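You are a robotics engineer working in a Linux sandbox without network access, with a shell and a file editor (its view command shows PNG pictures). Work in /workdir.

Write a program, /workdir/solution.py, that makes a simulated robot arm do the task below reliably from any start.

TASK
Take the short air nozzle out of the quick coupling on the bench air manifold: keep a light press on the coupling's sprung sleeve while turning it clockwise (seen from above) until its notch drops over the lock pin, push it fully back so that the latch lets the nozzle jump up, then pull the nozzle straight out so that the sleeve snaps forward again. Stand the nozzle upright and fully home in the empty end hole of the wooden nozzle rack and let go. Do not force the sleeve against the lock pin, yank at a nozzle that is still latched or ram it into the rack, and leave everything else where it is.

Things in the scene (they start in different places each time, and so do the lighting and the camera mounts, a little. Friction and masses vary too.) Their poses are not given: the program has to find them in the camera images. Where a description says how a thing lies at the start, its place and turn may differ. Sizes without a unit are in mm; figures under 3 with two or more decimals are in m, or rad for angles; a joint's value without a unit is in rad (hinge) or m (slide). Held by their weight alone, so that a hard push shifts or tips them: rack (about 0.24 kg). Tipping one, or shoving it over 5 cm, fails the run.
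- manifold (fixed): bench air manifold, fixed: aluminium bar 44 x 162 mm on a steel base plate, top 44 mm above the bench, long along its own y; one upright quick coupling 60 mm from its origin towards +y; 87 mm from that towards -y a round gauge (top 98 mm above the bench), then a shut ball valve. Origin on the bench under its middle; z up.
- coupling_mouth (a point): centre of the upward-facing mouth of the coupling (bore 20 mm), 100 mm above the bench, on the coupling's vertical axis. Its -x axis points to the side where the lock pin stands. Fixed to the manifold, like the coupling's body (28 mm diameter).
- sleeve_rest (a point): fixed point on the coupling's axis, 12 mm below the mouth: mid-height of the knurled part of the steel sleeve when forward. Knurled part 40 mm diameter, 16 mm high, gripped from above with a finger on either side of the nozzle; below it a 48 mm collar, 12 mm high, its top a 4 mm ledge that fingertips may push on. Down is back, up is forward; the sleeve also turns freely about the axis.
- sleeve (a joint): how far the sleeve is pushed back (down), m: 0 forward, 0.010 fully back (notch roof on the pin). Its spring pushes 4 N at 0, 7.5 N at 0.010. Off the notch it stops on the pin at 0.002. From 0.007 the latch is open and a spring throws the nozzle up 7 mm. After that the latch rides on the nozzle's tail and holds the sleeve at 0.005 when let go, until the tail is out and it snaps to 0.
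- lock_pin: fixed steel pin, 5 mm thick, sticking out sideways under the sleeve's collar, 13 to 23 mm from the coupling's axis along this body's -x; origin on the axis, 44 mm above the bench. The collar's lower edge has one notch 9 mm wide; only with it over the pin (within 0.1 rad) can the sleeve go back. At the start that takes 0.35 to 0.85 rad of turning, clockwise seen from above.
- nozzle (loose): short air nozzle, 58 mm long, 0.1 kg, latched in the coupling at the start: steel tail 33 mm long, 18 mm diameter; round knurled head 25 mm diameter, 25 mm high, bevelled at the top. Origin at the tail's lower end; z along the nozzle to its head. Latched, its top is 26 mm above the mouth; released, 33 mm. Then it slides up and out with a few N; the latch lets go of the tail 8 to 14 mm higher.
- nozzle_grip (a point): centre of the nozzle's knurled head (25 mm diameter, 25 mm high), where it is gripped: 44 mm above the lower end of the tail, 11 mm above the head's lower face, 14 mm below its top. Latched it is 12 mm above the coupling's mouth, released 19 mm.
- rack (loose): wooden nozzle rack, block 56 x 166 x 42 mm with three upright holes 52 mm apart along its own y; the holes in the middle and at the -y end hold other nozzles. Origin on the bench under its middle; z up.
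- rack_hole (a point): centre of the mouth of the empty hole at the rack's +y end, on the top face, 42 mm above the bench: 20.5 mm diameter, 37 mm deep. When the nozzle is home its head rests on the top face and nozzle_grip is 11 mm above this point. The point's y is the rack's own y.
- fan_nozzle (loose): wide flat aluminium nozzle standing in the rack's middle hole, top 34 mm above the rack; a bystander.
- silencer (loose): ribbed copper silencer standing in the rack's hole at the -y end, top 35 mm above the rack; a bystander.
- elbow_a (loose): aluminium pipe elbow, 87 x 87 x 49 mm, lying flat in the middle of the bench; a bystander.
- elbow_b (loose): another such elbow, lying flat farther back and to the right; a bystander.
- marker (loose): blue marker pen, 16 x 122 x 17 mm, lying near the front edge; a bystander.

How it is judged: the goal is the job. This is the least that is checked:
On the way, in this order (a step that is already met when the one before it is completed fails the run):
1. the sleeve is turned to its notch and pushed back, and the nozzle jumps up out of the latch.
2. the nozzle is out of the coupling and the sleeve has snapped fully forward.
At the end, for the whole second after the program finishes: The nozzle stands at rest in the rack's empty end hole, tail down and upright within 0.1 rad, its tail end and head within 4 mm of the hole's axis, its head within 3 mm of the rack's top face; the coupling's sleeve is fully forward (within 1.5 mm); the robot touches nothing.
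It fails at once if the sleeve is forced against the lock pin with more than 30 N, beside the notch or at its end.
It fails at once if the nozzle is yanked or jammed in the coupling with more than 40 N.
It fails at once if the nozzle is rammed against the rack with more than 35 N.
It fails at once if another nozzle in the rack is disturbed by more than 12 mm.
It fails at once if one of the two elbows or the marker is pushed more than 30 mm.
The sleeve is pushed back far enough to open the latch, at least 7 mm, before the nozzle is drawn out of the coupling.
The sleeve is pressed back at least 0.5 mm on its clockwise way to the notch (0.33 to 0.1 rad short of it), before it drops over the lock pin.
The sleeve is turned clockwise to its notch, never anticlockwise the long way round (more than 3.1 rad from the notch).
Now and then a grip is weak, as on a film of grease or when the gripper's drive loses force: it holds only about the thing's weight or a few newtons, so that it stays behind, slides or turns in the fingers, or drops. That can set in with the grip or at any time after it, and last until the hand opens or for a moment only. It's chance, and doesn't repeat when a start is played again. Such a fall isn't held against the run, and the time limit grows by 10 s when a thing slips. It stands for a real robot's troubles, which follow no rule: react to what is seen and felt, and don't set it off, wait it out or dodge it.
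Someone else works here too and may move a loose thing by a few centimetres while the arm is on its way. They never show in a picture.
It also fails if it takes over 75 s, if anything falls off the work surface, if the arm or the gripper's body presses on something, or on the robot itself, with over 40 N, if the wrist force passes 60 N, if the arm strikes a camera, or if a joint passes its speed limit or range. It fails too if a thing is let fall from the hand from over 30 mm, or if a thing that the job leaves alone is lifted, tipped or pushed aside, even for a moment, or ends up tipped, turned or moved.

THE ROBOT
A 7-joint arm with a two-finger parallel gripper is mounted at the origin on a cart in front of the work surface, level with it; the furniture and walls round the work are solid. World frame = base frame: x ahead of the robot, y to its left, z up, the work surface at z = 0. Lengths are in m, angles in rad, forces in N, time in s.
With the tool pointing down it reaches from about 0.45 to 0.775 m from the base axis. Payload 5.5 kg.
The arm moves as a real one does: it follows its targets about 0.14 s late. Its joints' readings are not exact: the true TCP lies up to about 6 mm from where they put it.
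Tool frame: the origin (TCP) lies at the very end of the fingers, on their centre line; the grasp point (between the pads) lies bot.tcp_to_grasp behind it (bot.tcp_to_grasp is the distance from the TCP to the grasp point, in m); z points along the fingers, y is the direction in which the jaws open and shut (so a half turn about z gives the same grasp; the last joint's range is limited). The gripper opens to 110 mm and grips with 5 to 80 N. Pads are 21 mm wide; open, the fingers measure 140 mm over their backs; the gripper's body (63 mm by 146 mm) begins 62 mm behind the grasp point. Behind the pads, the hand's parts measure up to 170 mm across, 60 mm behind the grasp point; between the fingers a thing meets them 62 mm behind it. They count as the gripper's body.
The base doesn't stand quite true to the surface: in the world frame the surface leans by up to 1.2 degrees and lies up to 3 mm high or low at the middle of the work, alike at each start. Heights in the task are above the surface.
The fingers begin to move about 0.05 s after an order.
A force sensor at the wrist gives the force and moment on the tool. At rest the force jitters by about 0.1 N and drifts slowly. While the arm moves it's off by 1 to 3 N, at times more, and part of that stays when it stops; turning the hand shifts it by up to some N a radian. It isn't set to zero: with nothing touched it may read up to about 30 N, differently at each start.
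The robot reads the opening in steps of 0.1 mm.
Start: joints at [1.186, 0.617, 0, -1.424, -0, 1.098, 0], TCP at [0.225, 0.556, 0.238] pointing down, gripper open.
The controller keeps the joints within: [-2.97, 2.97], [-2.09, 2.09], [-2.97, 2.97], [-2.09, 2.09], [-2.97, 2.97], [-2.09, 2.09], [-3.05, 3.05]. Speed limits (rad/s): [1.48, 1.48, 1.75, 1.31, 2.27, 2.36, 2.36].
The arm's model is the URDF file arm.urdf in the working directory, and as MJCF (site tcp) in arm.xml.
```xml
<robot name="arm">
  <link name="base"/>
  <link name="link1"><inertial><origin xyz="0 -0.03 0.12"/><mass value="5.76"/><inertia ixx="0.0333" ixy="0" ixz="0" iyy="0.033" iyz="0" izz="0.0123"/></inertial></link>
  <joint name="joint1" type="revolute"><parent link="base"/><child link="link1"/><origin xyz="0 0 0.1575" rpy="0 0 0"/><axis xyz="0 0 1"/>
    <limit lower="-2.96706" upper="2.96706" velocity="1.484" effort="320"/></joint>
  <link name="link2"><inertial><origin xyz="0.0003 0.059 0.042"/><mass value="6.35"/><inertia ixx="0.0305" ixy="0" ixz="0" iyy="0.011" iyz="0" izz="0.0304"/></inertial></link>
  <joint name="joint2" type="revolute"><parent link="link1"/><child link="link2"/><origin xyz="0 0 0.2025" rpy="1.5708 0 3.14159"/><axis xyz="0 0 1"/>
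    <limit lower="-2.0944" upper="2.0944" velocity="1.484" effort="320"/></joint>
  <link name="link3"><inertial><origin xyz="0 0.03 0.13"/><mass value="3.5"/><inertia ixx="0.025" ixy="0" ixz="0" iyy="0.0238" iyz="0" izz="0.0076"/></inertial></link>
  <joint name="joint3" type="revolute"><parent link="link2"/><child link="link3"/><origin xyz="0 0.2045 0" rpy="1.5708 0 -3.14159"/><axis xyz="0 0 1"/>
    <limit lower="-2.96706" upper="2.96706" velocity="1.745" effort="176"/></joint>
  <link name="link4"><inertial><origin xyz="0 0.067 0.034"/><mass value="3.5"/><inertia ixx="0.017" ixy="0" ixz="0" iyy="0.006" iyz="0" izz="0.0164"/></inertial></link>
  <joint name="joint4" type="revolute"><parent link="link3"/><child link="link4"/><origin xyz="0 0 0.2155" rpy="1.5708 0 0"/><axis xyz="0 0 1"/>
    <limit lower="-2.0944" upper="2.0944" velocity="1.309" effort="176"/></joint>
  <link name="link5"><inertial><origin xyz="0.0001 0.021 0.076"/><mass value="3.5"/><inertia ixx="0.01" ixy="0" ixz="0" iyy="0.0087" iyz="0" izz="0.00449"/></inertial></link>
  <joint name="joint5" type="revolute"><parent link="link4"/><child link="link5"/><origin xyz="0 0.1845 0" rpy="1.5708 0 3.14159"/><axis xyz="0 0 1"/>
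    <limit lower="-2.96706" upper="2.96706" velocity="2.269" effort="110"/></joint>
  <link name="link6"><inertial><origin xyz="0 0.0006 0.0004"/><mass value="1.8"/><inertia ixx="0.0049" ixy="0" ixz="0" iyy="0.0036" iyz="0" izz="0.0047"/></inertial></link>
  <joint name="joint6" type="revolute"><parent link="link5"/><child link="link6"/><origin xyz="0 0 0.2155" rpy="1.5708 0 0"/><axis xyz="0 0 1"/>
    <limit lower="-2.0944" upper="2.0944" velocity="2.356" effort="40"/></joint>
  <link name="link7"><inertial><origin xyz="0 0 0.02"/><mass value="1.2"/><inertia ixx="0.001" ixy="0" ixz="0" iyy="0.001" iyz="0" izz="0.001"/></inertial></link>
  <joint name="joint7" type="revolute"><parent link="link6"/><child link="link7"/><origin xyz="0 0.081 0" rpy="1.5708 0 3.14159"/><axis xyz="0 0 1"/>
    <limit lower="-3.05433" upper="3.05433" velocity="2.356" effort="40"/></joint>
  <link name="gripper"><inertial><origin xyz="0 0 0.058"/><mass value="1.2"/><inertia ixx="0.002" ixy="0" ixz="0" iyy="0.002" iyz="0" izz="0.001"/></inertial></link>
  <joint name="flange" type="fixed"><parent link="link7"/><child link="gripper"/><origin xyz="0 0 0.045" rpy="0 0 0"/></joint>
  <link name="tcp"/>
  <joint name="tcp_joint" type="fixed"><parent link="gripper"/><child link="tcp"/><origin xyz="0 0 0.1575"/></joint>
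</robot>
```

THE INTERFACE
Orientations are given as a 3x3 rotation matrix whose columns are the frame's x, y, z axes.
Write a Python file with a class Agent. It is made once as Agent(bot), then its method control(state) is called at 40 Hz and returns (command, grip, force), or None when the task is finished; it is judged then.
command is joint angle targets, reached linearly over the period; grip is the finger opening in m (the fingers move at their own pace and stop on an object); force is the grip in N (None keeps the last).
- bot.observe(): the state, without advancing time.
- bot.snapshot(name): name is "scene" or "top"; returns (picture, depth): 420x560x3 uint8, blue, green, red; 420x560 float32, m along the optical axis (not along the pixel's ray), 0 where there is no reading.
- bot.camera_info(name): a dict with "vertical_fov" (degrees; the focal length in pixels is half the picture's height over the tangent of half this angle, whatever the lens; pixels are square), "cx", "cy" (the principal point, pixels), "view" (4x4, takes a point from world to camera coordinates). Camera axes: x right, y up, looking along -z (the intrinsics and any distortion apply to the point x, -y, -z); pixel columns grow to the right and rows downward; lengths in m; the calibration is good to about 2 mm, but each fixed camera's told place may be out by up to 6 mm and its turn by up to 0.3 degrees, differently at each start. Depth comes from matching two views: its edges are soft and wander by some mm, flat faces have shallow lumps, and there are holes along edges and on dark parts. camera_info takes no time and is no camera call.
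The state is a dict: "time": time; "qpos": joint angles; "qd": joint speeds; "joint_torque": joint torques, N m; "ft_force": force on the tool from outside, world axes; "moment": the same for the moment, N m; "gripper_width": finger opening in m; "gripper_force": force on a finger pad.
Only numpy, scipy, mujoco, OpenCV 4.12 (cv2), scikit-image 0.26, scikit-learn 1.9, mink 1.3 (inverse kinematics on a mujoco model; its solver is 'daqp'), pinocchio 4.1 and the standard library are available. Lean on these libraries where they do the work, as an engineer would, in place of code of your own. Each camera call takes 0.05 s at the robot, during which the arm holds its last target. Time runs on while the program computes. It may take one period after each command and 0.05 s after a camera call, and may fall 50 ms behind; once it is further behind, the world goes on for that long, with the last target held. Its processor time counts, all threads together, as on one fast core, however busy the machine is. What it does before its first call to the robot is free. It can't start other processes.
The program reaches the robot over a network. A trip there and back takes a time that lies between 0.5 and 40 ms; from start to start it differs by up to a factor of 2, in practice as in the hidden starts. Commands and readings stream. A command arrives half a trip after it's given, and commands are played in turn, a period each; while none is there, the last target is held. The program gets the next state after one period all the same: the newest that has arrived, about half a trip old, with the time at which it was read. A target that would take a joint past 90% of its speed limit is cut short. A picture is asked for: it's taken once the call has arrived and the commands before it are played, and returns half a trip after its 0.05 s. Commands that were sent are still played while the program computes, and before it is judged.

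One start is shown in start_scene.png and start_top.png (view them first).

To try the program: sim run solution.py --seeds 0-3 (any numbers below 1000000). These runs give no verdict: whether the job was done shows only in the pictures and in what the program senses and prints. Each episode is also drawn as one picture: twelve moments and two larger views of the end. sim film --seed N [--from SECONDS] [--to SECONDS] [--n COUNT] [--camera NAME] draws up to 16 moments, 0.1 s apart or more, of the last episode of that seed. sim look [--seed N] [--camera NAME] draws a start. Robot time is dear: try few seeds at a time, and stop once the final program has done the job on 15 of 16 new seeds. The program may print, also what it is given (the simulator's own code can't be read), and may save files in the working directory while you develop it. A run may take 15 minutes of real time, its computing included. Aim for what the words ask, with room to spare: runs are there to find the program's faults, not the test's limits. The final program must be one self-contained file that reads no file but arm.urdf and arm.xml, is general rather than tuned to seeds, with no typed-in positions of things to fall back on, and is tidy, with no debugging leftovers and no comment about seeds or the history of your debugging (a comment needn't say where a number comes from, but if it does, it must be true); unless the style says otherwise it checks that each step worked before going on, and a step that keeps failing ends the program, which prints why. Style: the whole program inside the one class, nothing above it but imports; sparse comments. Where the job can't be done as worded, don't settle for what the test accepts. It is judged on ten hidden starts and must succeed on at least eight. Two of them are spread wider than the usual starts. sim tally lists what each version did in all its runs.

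View /workdir/start_scene.png

View /workdir/start_top.png

```bash
cd /workdir; ls -la; cat arm.xml; sim --help; nproc
```

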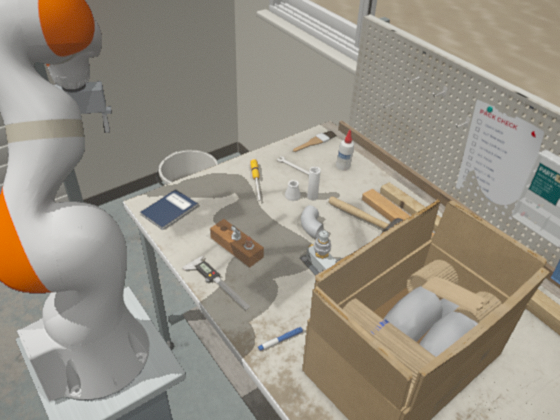

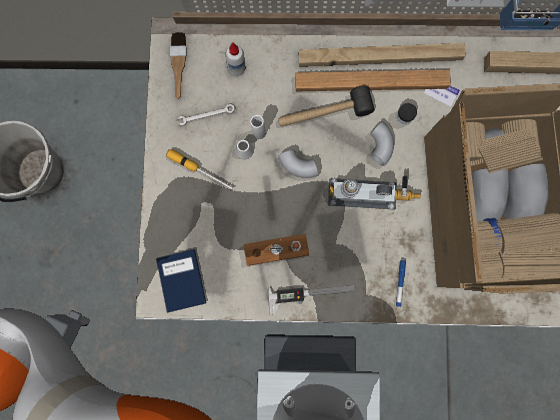

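```text
total 720
drwxr-xr-x  3 agent agent   4096 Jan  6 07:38 .
drwxr-xr-x 23 root  root    4096 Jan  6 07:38 ..
-rw-r--r--  1 agent agent   3287 Jan  1  1970 arm.urdf
-rw-r--r--  1 agent agent   2241 Jan  1  1970 arm.xml
drwxr-xr-x  2 agent agent   4096 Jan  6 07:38 pics
-rw-r--r--  1 agent agent 358327 Jan  1  1970 start_scene.png
-rw-r--r--  1 agent agent 354130 Jan  1  1970 start_top.png
<mujoco model="arm">
  <compiler angle="radian" eulerseq="XYZ"/>
  <worldbody>
    <body name="link1" pos="0 0 0.1575" euler="0 0 0">
      <joint name="joint1" axis="0 0 1" range="-2.96706 2.96706" armature="6.61"/>
      <inertial pos="0 -0.03 0.12" mass="5.76" fullinertia="0.0333 0.033 0.0123 0 0 0"/>
      <body name="link2" pos="0 0 0.2025" euler="1.5708 0 3.14159">
        <joint name="joint2" axis="0 0 1" range="-2.0944 2.0944" armature="6.61"/>
        <inertial pos="0.0003 0.059 0.042" mass="6.35" fullinertia="0.0305 0.011 0.0304 0 0 0"/>
        <body name="link3" pos="0 0.2045 0" euler="1.5708 0 -3.14159">
          <joint name="joint3" axis="0 0 1" range="-2.96706 2.96706" armature="3.13"/>
          <inertial pos="0 0.03 0.13" mass="3.5" fullinertia="0.025 0.0238 0.0076 0 0 0"/>
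          <body name="link4" pos="0 0 0.2155" euler="1.5708 0 0">
            <joint name="joint4" axis="0 0 1" range="-2.0944 2.0944" armature="3.13"/>
            <inertial pos="0 0.067 0.034" mass="3.5" fullinertia="0.017 0.006 0.0164 0 0 0"/>
            <body name="link5" pos="0 0.1845 0" euler="1.5708 0 3.14159">
              <joint name="joint5" axis="0 0 1" range="-2.96706 2.96706" armature="1.76"/>
              <inertial pos="0.0001 0.021 0.076" mass="3.5" fullinertia="0.01 0.0087 0.00449 0 0 0"/>
              <body name="link6" pos="0 0 0.2155" euler="1.5708 0 0">
                <joint name="joint6" axis="0 0 1" range="-2.0944 2.0944" armature="0.514"/>
                <inertial pos="0 0.0006 0.0004" mass="1.8" fullinertia="0.0049 0.0036 0.0047 0 0 0"/>
                <body name="link7" pos="0 0.081 0" euler="1.5708 0 3.14159">
                  <joint name="joint7" axis="0 0 1" range="-3.05433 3.05433" armature="0.504"/>
                  <inertial pos="0 0 0.02" mass="1.2" fullinertia="0.001 0.001 0.001 0 0 0"/>
                  <body name="gripper" pos="0 0 0.045" euler="0 0 0">
                    <inertial pos="0 0 0.058" mass="1.2" diaginertia="0.002 0.002 0.001"/>
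                    <site name="tcp" pos="0 0 0.1575"/>
                  </body>
                </body>
              </body>
            </body>
          </body>
        </body>
      </body>
    </body>
  </worldbody>
</mujoco>usage: sim [-h] {run,look,film,tally} ...

positional arguments:
  {run,look,film,tally}

options:
  -h, --help            show this help message and exit
4
```

```bash
cd /workdir; sim run --help; sim look --help; sim film --help; sim tally; ls pics; python -c "import matplotlib; print(matplotlib.__version__)"; python -V
```

```text
usage: sim run [-h] [--seeds SEEDS] [--film] program

positional arguments:
  program

options:
  -h, --help     show this help message and exit
  --seeds SEEDS
  --film
usage: sim look [-h] [--seed SEED] [--camera CAMERA]

options:
  -h, --help       show this help message and exit
  --seed SEED
  --camera CAMERA
usage: sim film [-h] [--seed SEED] [--from START] [--to STOP] [--n N]
                [--camera CAMERA]

options:
  -h, --help       show this help message and exit
  --seed SEED
  --from START
  --to STOP
  --n N
  --camera CAMERA
no runs yet
Python 3.13.15
Traceback (most recent call last):
  File "<string>", line 1, in <module>
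    import matplotlib; print(matplotlib.__version__)
    ^^^^^^^^^^^^^^^^^
ModuleNotFoundError: No module named 'matplotlib'
```

```bash
cd /workdir; mkdir -p data; cat > grab.py <<'E'
import numpy as np, pickle, os, time
class Agent:
    def __init__(s, bot):
        d={}
        for c in ('top','scene'):
            d[c]=[bot.snapshot(c) for _ in range(6)]
            d[c+'_info']=bot.camera_info(c)
        d['state']=bot.observe()
        n=len(os.listdir('/workdir/data'))
        pickle.dump(d,open(f'/workdir/data/g{n}.pkl','wb'))
        print(n,bot.tcp_to_grasp,d['state'],d['top_info'],d['scene_info'],[a for a in dir(bot) if a[0]!='_'])
    def control(s,st): return None
E
sim run grab.py --seeds 0-7; ls data pics
```

```text
seed 0: ran (2.38 s)
  peaks (forces smoothed over 0.04 s; joint_speed as a share of its limit): {'wrist_N': 0.03, 'joint_speed': 0.0}
  printed:
    2 0.0125 {'time': 1.0667, 'qpos': array([ 1.18600279e+00,  6.17293466e-01, -6.83633186e-06, -1.42439893e+00,
            1.90420016e-07,  1.09830221e+00, -1.03317100e-06]), 'qd': array([-0.00048892, -0.00126994,  0.00201285, -0.00251158,  0.00187344,
           -0.00136992, -0.00075135]), 'joint_torque': array([-1.46538462e-01, -5.99887686e+01, -5.37159615e-01,  2.48278264e+01,
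           -6.47275311e-01, -2.81568271e-02, -8.08295434e-03]), 'ft_force': array([ 2.53586952,  4.92638619, -7.99885359]), 'moment': array([ 0.21616075, -0.03750962,  0.06053306]), 'gripper_force': 0.0, 'gripper_width': 0.1105} {'vertical_fov': 43.70585503700111, 'cx': 282.5794787273819, 'cy': 209.71348419479182, 'view': array([[ 0.00270086, -0.99992723,  0.01175784,  0.10384735],
           [ 0.9939782 ,  0.00397244,  0.10950596, -0.57165664],
           [-0.1095447 ,  0.01139128,  0.9939166 , -1.34413995],
           [ 0.        ,  0.        ,  0.        ,  1.        ]])} {'vertical_fov': 42.70862619930711, 'cx': 270.550751409657, 'cy': 215.3609816570551, 'view': array([[ 0.80277825, -0.59576712, -0.02467028, -0.38291716],
           [ 0.42216108,  0.53865663,  0.72912897, -0.33522875],
           [-0.42110226, -0.59574371,  0.68393152, -1.2872915 ],
           [ 0.        ,  0.        ,  0.        ,  1.        ]])} ['MotionError', 'camera_info', 'observe', 'snapshot', 'tcp_to_grasp']
seed 1: ran (2.27 s)
  peaks (forces smoothed over 0.04 s; joint_speed as a share of its limit): {'wrist_N': 0.03, 'joint_speed': 0.0}
  printed:
    1 0.0125 {'time': 0.95, 'qpos': array([ 1.18599784e+00,  6.17298732e-01,  2.18805274e-06, -1.42439218e+00,
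            6.39540375e-06,  1.09829480e+00,  3.17755510e-07]), 'qd': array([-0.00107029, -0.00180961,  0.00023671,  0.00069237, -0.00284893,
            0.00140906, -0.00166843]), 'joint_torque': array([-1.48799770e-01, -5.99888963e+01, -5.48233603e-01,  2.48545803e+01,
           -6.45063449e-01,  2.09660201e-03, -1.40085826e-02]), 'ft_force': array([ 0.77977517, -4.78312387, -2.12379967]), 'moment': array([ 0.01005033, -0.02590141,  0.05824041]), 'gripper_force': 0.0, 'gripper_width': 0.1105} {'vertical_fov': 43.70585503700111, 'cx': 282.5794787273819, 'cy': 209.71348419479182, 'view': array([[-0.01917482, -0.99970588,  0.0148484 ,  0.09803362],
           [ 0.99619286, -0.01784002,  0.08533181, -0.53572559],
           [-0.08504182,  0.0164281 ,  0.99624194, -1.3537945 ],
           [ 0.        ,  0.        ,  0.        ,  1.        ]])} {'vertical_fov': 42.70862619930711, 'cx': 270.550751409657, 'cy': 215.3609816570551, 'view': array([[ 0.80827351, -0.58880332, -0.00214215, -0.40410096],
           [ 0.40178506,  0.54887939,  0.73300763, -0.35147913],
           [-0.43042154, -0.59333133,  0.68021705, -1.26577831],
           [ 0.        ,  0.        ,  0.        ,  1.        ]])} ['MotionError', 'camera_info', 'observe', 'snapshot', 'tcp_to_grasp']
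seed 2: ran (2.38 s)
  peaks (forces smoothed over 0.04 s; joint_speed as a share of its limit): {'wrist_N': 0.03, 'joint_speed': 0.0}
  printed:
    3 0.0125 {'time': 1.0667, 'qpos': array([ 1.18599822e+00,  6.17296670e-01, -4.40143864e-06, -1.42440085e+00,
            2.42364837e-07,  1.09829828e+00,  4.33675701e-06]), 'qd': array([-0.00162771,  0.00081079, -0.00128869, -0.00030214, -0.0005392 ,
           -0.00340195,  0.00182761]), 'joint_torque': array([-1.24909831e-01, -5.99608753e+01, -5.54487171e-01,  2.48231241e+01,
           -6.62424200e-01, -2.40413219e-02,  1.75328125e-04]), 'ft_force': array([-0.07772938, -1.82483883, -6.82899665]), 'moment': array([-0.0357676 , -0.0915076 ,  0.03042269]), 'gripper_force': 0.0, 'gripper_width': 0.1105} {'vertical_fov': 43.70585503700111, 'cx': 282.5794787273819, 'cy': 209.71348419479182, 'view': array([[-0.02929602, -0.99956309,  0.00392143,  0.10974884],
           [ 0.9939226 , -0.02871379,  0.10627029, -0.55257734],
           [-0.10611126,  0.00701089,  0.99432955, -1.37148461],
           [ 0.        ,  0.        ,  0.        ,  1.        ]])} {'vertical_fov': 42.70862619930711, 'cx': 270.550751409657, 'cy': 215.3609816570551, 'view': array([[ 0.81304615, -0.58219053,  0.00318418, -0.3983789 ],
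           [ 0.39718678,  0.55866523,  0.72810427, -0.3244474 ],
           [-0.4256743 , -0.59071766,  0.685459  , -1.29332837],
           [ 0.        ,  0.        ,  0.        ,  1.        ]])} ['MotionError', 'camera_info', 'observe', 'snapshot', 'tcp_to_grasp']
seed 3: ran (2.38 s)
  peaks (forces smoothed over 0.04 s; joint_speed as a share of its limit): {'wrist_N': 0.03, 'joint_speed': 0.0}
  printed:
    0 0.0125 {'time': 1.0667, 'qpos': array([ 1.18599584e+00,  6.17295765e-01, -2.42747271e-06, -1.42440109e+00,
           -1.07491076e-05,  1.09829478e+00, -1.11228018e-06]), 'qd': array([ 4.65279529e-05, -1.93816772e-04, -2.16366896e-03,  4.30543613e-04,
            3.87648535e-04, -4.64832559e-04, -2.02577575e-06]), 'joint_torque': array([-1.38398557e-01, -5.99738983e+01, -5.62624473e-01,  2.48766013e+01,
           -6.59483978e-01, -3.89449431e-02, -1.96750055e-02]), 'ft_force': array([2.25883943, 0.155476  , 0.2487182 ]), 'moment': array([-0.00289486, -0.01562723,  0.0145058 ]), 'gripper_force': 0.0, 'gripper_width': 0.1105} {'vertical_fov': 43.70585503700111, 'cx': 282.5794787273819, 'cy': 209.71348419479182, 'view': array([[-0.01245555, -0.99990372,  0.00611679,  0.09955416],
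           [ 0.99562855, -0.01183553,  0.09264831, -0.55032175],
           [-0.09256699,  0.00724404,  0.99568011, -1.37236926],
           [ 0.        ,  0.        ,  0.        ,  1.        ]])} {'vertical_fov': 42.70862619930711, 'cx': 270.550751409657, 'cy': 215.3609816570551, 'view': array([[ 0.82908576, -0.55874273,  0.02057575, -0.39873773],
           [ 0.36870831,  0.57402855,  0.73112612, -0.3313568 ],
           [-0.42032247, -0.59857981,  0.68193199, -1.2869894 ],
           [ 0.        ,  0.        ,  0.        ,  1.        ]])} ['MotionError', 'camera_info', 'observe', 'snapshot', 'tcp_to_grasp']
seed 4: ran (2.33 s)
  peaks (forces smoothed over 0.04 s; joint_speed as a share of its limit): {'wrist_N': 0.03, 'joint_speed': 0.0}
  printed:
    4 0.0125 {'time': 1.0083, 'qpos': array([ 1.18600036e+00,  6.17296504e-01,  6.05286813e-06, -1.42440148e+00,
            3.33860683e-06,  1.09829711e+00, -1.71325338e-06]), 'qd': array([-0.00021473,  0.00160451,  0.0003672 ,  0.00143361,  0.0005458 ,
            0.00308719,  0.00292901]), 'joint_torque': array([-1.59137651e-01, -5.99609299e+01, -5.26854239e-01,  2.48303540e+01,
           -6.70605316e-01, -3.96484415e-02, -1.56262226e-03]), 'ft_force': array([-5.75757014, -0.35334604, -1.62970609]), 'moment': array([-0.02438737,  0.16948495,  0.06633609]), 'gripper_force': 0.0, 'gripper_width': 0.1105} {'vertical_fov': 43.70585503700111, 'cx': 282.5794787273819, 'cy': 209.71348419479182, 'view': array([[-0.03272359, -0.99935098,  0.01505956,  0.10169297],
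           [ 0.99322742, -0.030835  ,  0.11202009, -0.57204424],
           [-0.11148303,  0.01862327,  0.99359182, -1.33557619],
           [ 0.        ,  0.        ,  0.        ,  1.        ]])} {'vertical_fov': 42.70862619930711, 'cx': 270.550751409657, 'cy': 215.3609816570551, 'view': array([[ 0.81040163, -0.5858671 ,  0.00299129, -0.40128304],
           [ 0.40720223,  0.56691934,  0.71609273, -0.33368008],
           [-0.42123099, -0.57910466,  0.69799875, -1.28836504],
           [ 0.        ,  0.        ,  0.        ,  1.        ]])} ['MotionError', 'camera_info', 'observe', 'snapshot', 'tcp_to_grasp']
seed 5: ran (2.38 s)
  peaks (forces smoothed over 0.04 s; joint_speed as a share of its limit): {'wrist_N': 0.03, 'joint_speed': 0.0}
  printed:
    5 0.0125 {'time': 1.0667, 'qpos': array([ 1.18599893e+00,  6.17301755e-01,  1.86759276e-07, -1.42439611e+00,
           -3.74314070e-06,  1.09829971e+00, -6.75448547e-06]), 'qd': array([-1.11840065e-03,  2.32697303e-03, -4.37168762e-05, -7.54258873e-04,
           -6.19311642e-04, -9.00672585e-04, -1.15888596e-03]), 'joint_torque': array([-1.36507751e-01, -5.99641386e+01, -5.44670747e-01,  2.48442545e+01,
           -6.35604688e-01, -2.25331984e-02, -6.00699871e-03]), 'ft_force': array([ 0.88144351, -5.56689595, -1.16437684]), 'moment': array([-0.349703  , -0.02980261, -0.23115994]), 'gripper_force': 0.0, 'gripper_width': 0.1105} {'vertical_fov': 43.70585503700111, 'cx': 282.5794787273819, 'cy': 209.71348419479182, 'view': array([[-0.0197409 , -0.99973751,  0.01162749,  0.10064793],
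           [ 0.99290181, -0.01823898,  0.11753012, -0.5592751 ],
           [-0.11728719,  0.01386511,  0.99300125, -1.36473384],
           [ 0.        ,  0.        ,  0.        ,  1.        ]])} {'vertical_fov': 42.70862619930711, 'cx': 270.550751409657, 'cy': 215.3609816570551, 'view': array([[ 0.7981175 , -0.60242037, -0.00990689, -0.39407357],
           [ 0.41175392,  0.53336134,  0.73890756, -0.36972129],
           [-0.43984902, -0.59381426,  0.67373397, -1.2572592 ],
           [ 0.        ,  0.        ,  0.        ,  1.        ]])} ['MotionError', 'camera_info', 'observe', 'snapshot', 'tcp_to_grasp']
seed 6: ran (2.34 s)
  peaks (forces smoothed over 0.04 s; joint_speed as a share of its limit): {'wrist_N': 0.03, 'joint_speed': 0.0}
  printed:
    6 0.0125 {'time': 1.025, 'qpos': array([ 1.18600745e+00,  6.17298236e-01, -5.93558396e-06, -1.42439844e+00,
           -2.48920352e-06,  1.09830105e+00,  3.48112916e-07]), 'qd': array([ 0.00280492,  0.00026147, -0.0005569 ,  0.00059915,  0.00032047,
           -0.00155129, -0.0010441 ]), 'joint_torque': array([-1.60750278e-01, -5.99489823e+01, -5.30211011e-01,  2.48743841e+01,
           -6.62219333e-01, -2.92272368e-02, -2.42908636e-02]), 'ft_force': array([-2.57126175,  6.28546196,  0.47866204]), 'moment': array([ 0.21464414,  0.08304571, -0.03186676]), 'gripper_force': 0.0, 'gripper_width': 0.1105} {'vertical_fov': 43.70585503700111, 'cx': 282.5794787273819, 'cy': 209.71348419479182, 'view': array([[ 0.02381358, -0.99968739,  0.00761783,  0.07013261],
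           [ 0.99439319,  0.0244714 ,  0.1028753 , -0.55112252],
           [-0.10302956,  0.00512529,  0.99466509, -1.37193102],
           [ 0.        ,  0.        ,  0.        ,  1.        ]])} {'vertical_fov': 42.70862619930711, 'cx': 270.550751409657, 'cy': 215.3609816570551, 'view': array([[ 0.80297077, -0.59586012, -0.01373503, -0.39244316],
           [ 0.41781602,  0.54630835,  0.72593179, -0.36678918],
           [-0.42505024, -0.58864073,  0.68762954, -1.27899626],
           [ 0.        ,  0.        ,  0.        ,  1.        ]])} ['MotionError', 'camera_info', 'observe', 'snapshot', 'tcp_to_grasp']
seed 7: ran (2.38 s)
  peaks (forces smoothed over 0.04 s; joint_speed as a share of its limit): {'wrist_N': 0.03, 'joint_speed': 0.0}
  printed:
    7 0.0125 {'time': 1.0667, 'qpos': array([ 1.18600126e+00,  6.17301822e-01, -3.15612351e-06, -1.42439860e+00,
           -3.96522147e-06,  1.09829966e+00,  1.95998682e-06]), 'qd': array([ 0.00170774, -0.00060596, -0.00257731, -0.00155174,  0.00102538,
           -0.00021859, -0.00012709]), 'joint_torque': array([-1.63595651e-01, -5.99730492e+01, -5.26738014e-01,  2.48471561e+01,
           -6.71749951e-01, -1.44975902e-02, -1.62085042e-02]), 'ft_force': array([ 1.41609015, -4.59448513,  0.74485617]), 'moment': array([-0.11089616, -0.02655659,  0.00582407]), 'gripper_force': 0.0, 'gripper_width': 0.1105} {'vertical_fov': 43.70585503700111, 'cx': 282.5794787273819, 'cy': 209.71348419479182, 'view': array([[-0.01552677, -0.99923893,  0.03578386,  0.07631266],
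           [ 0.99564177, -0.01215963,  0.09246411, -0.54692922],
           [-0.09195862,  0.03706358,  0.99507281, -1.34839304],
           [ 0.        ,  0.        ,  0.        ,  1.        ]])} {'vertical_fov': 42.70862619930711, 'cx': 270.550751409657, 'cy': 215.3609816570551, 'view': array([[ 0.79119235, -0.61146313, -0.01129208, -0.39663931],
           [ 0.4166373 ,  0.52540047,  0.74186771, -0.35618514],
           [-0.44769189, -0.59166476,  0.67045118, -1.2717053 ],
           [ 0.        ,  0.        ,  0.        ,  1.        ]])} ['MotionError', 'camera_info', 'observe', 'snapshot', 'tcp_to_grasp']
8 run
data:
g0.pkl
g1.pkl
g2.pkl
g3.pkl
g4.pkl
g5.pkl
g6.pkl
g7.pkl

pics:
```

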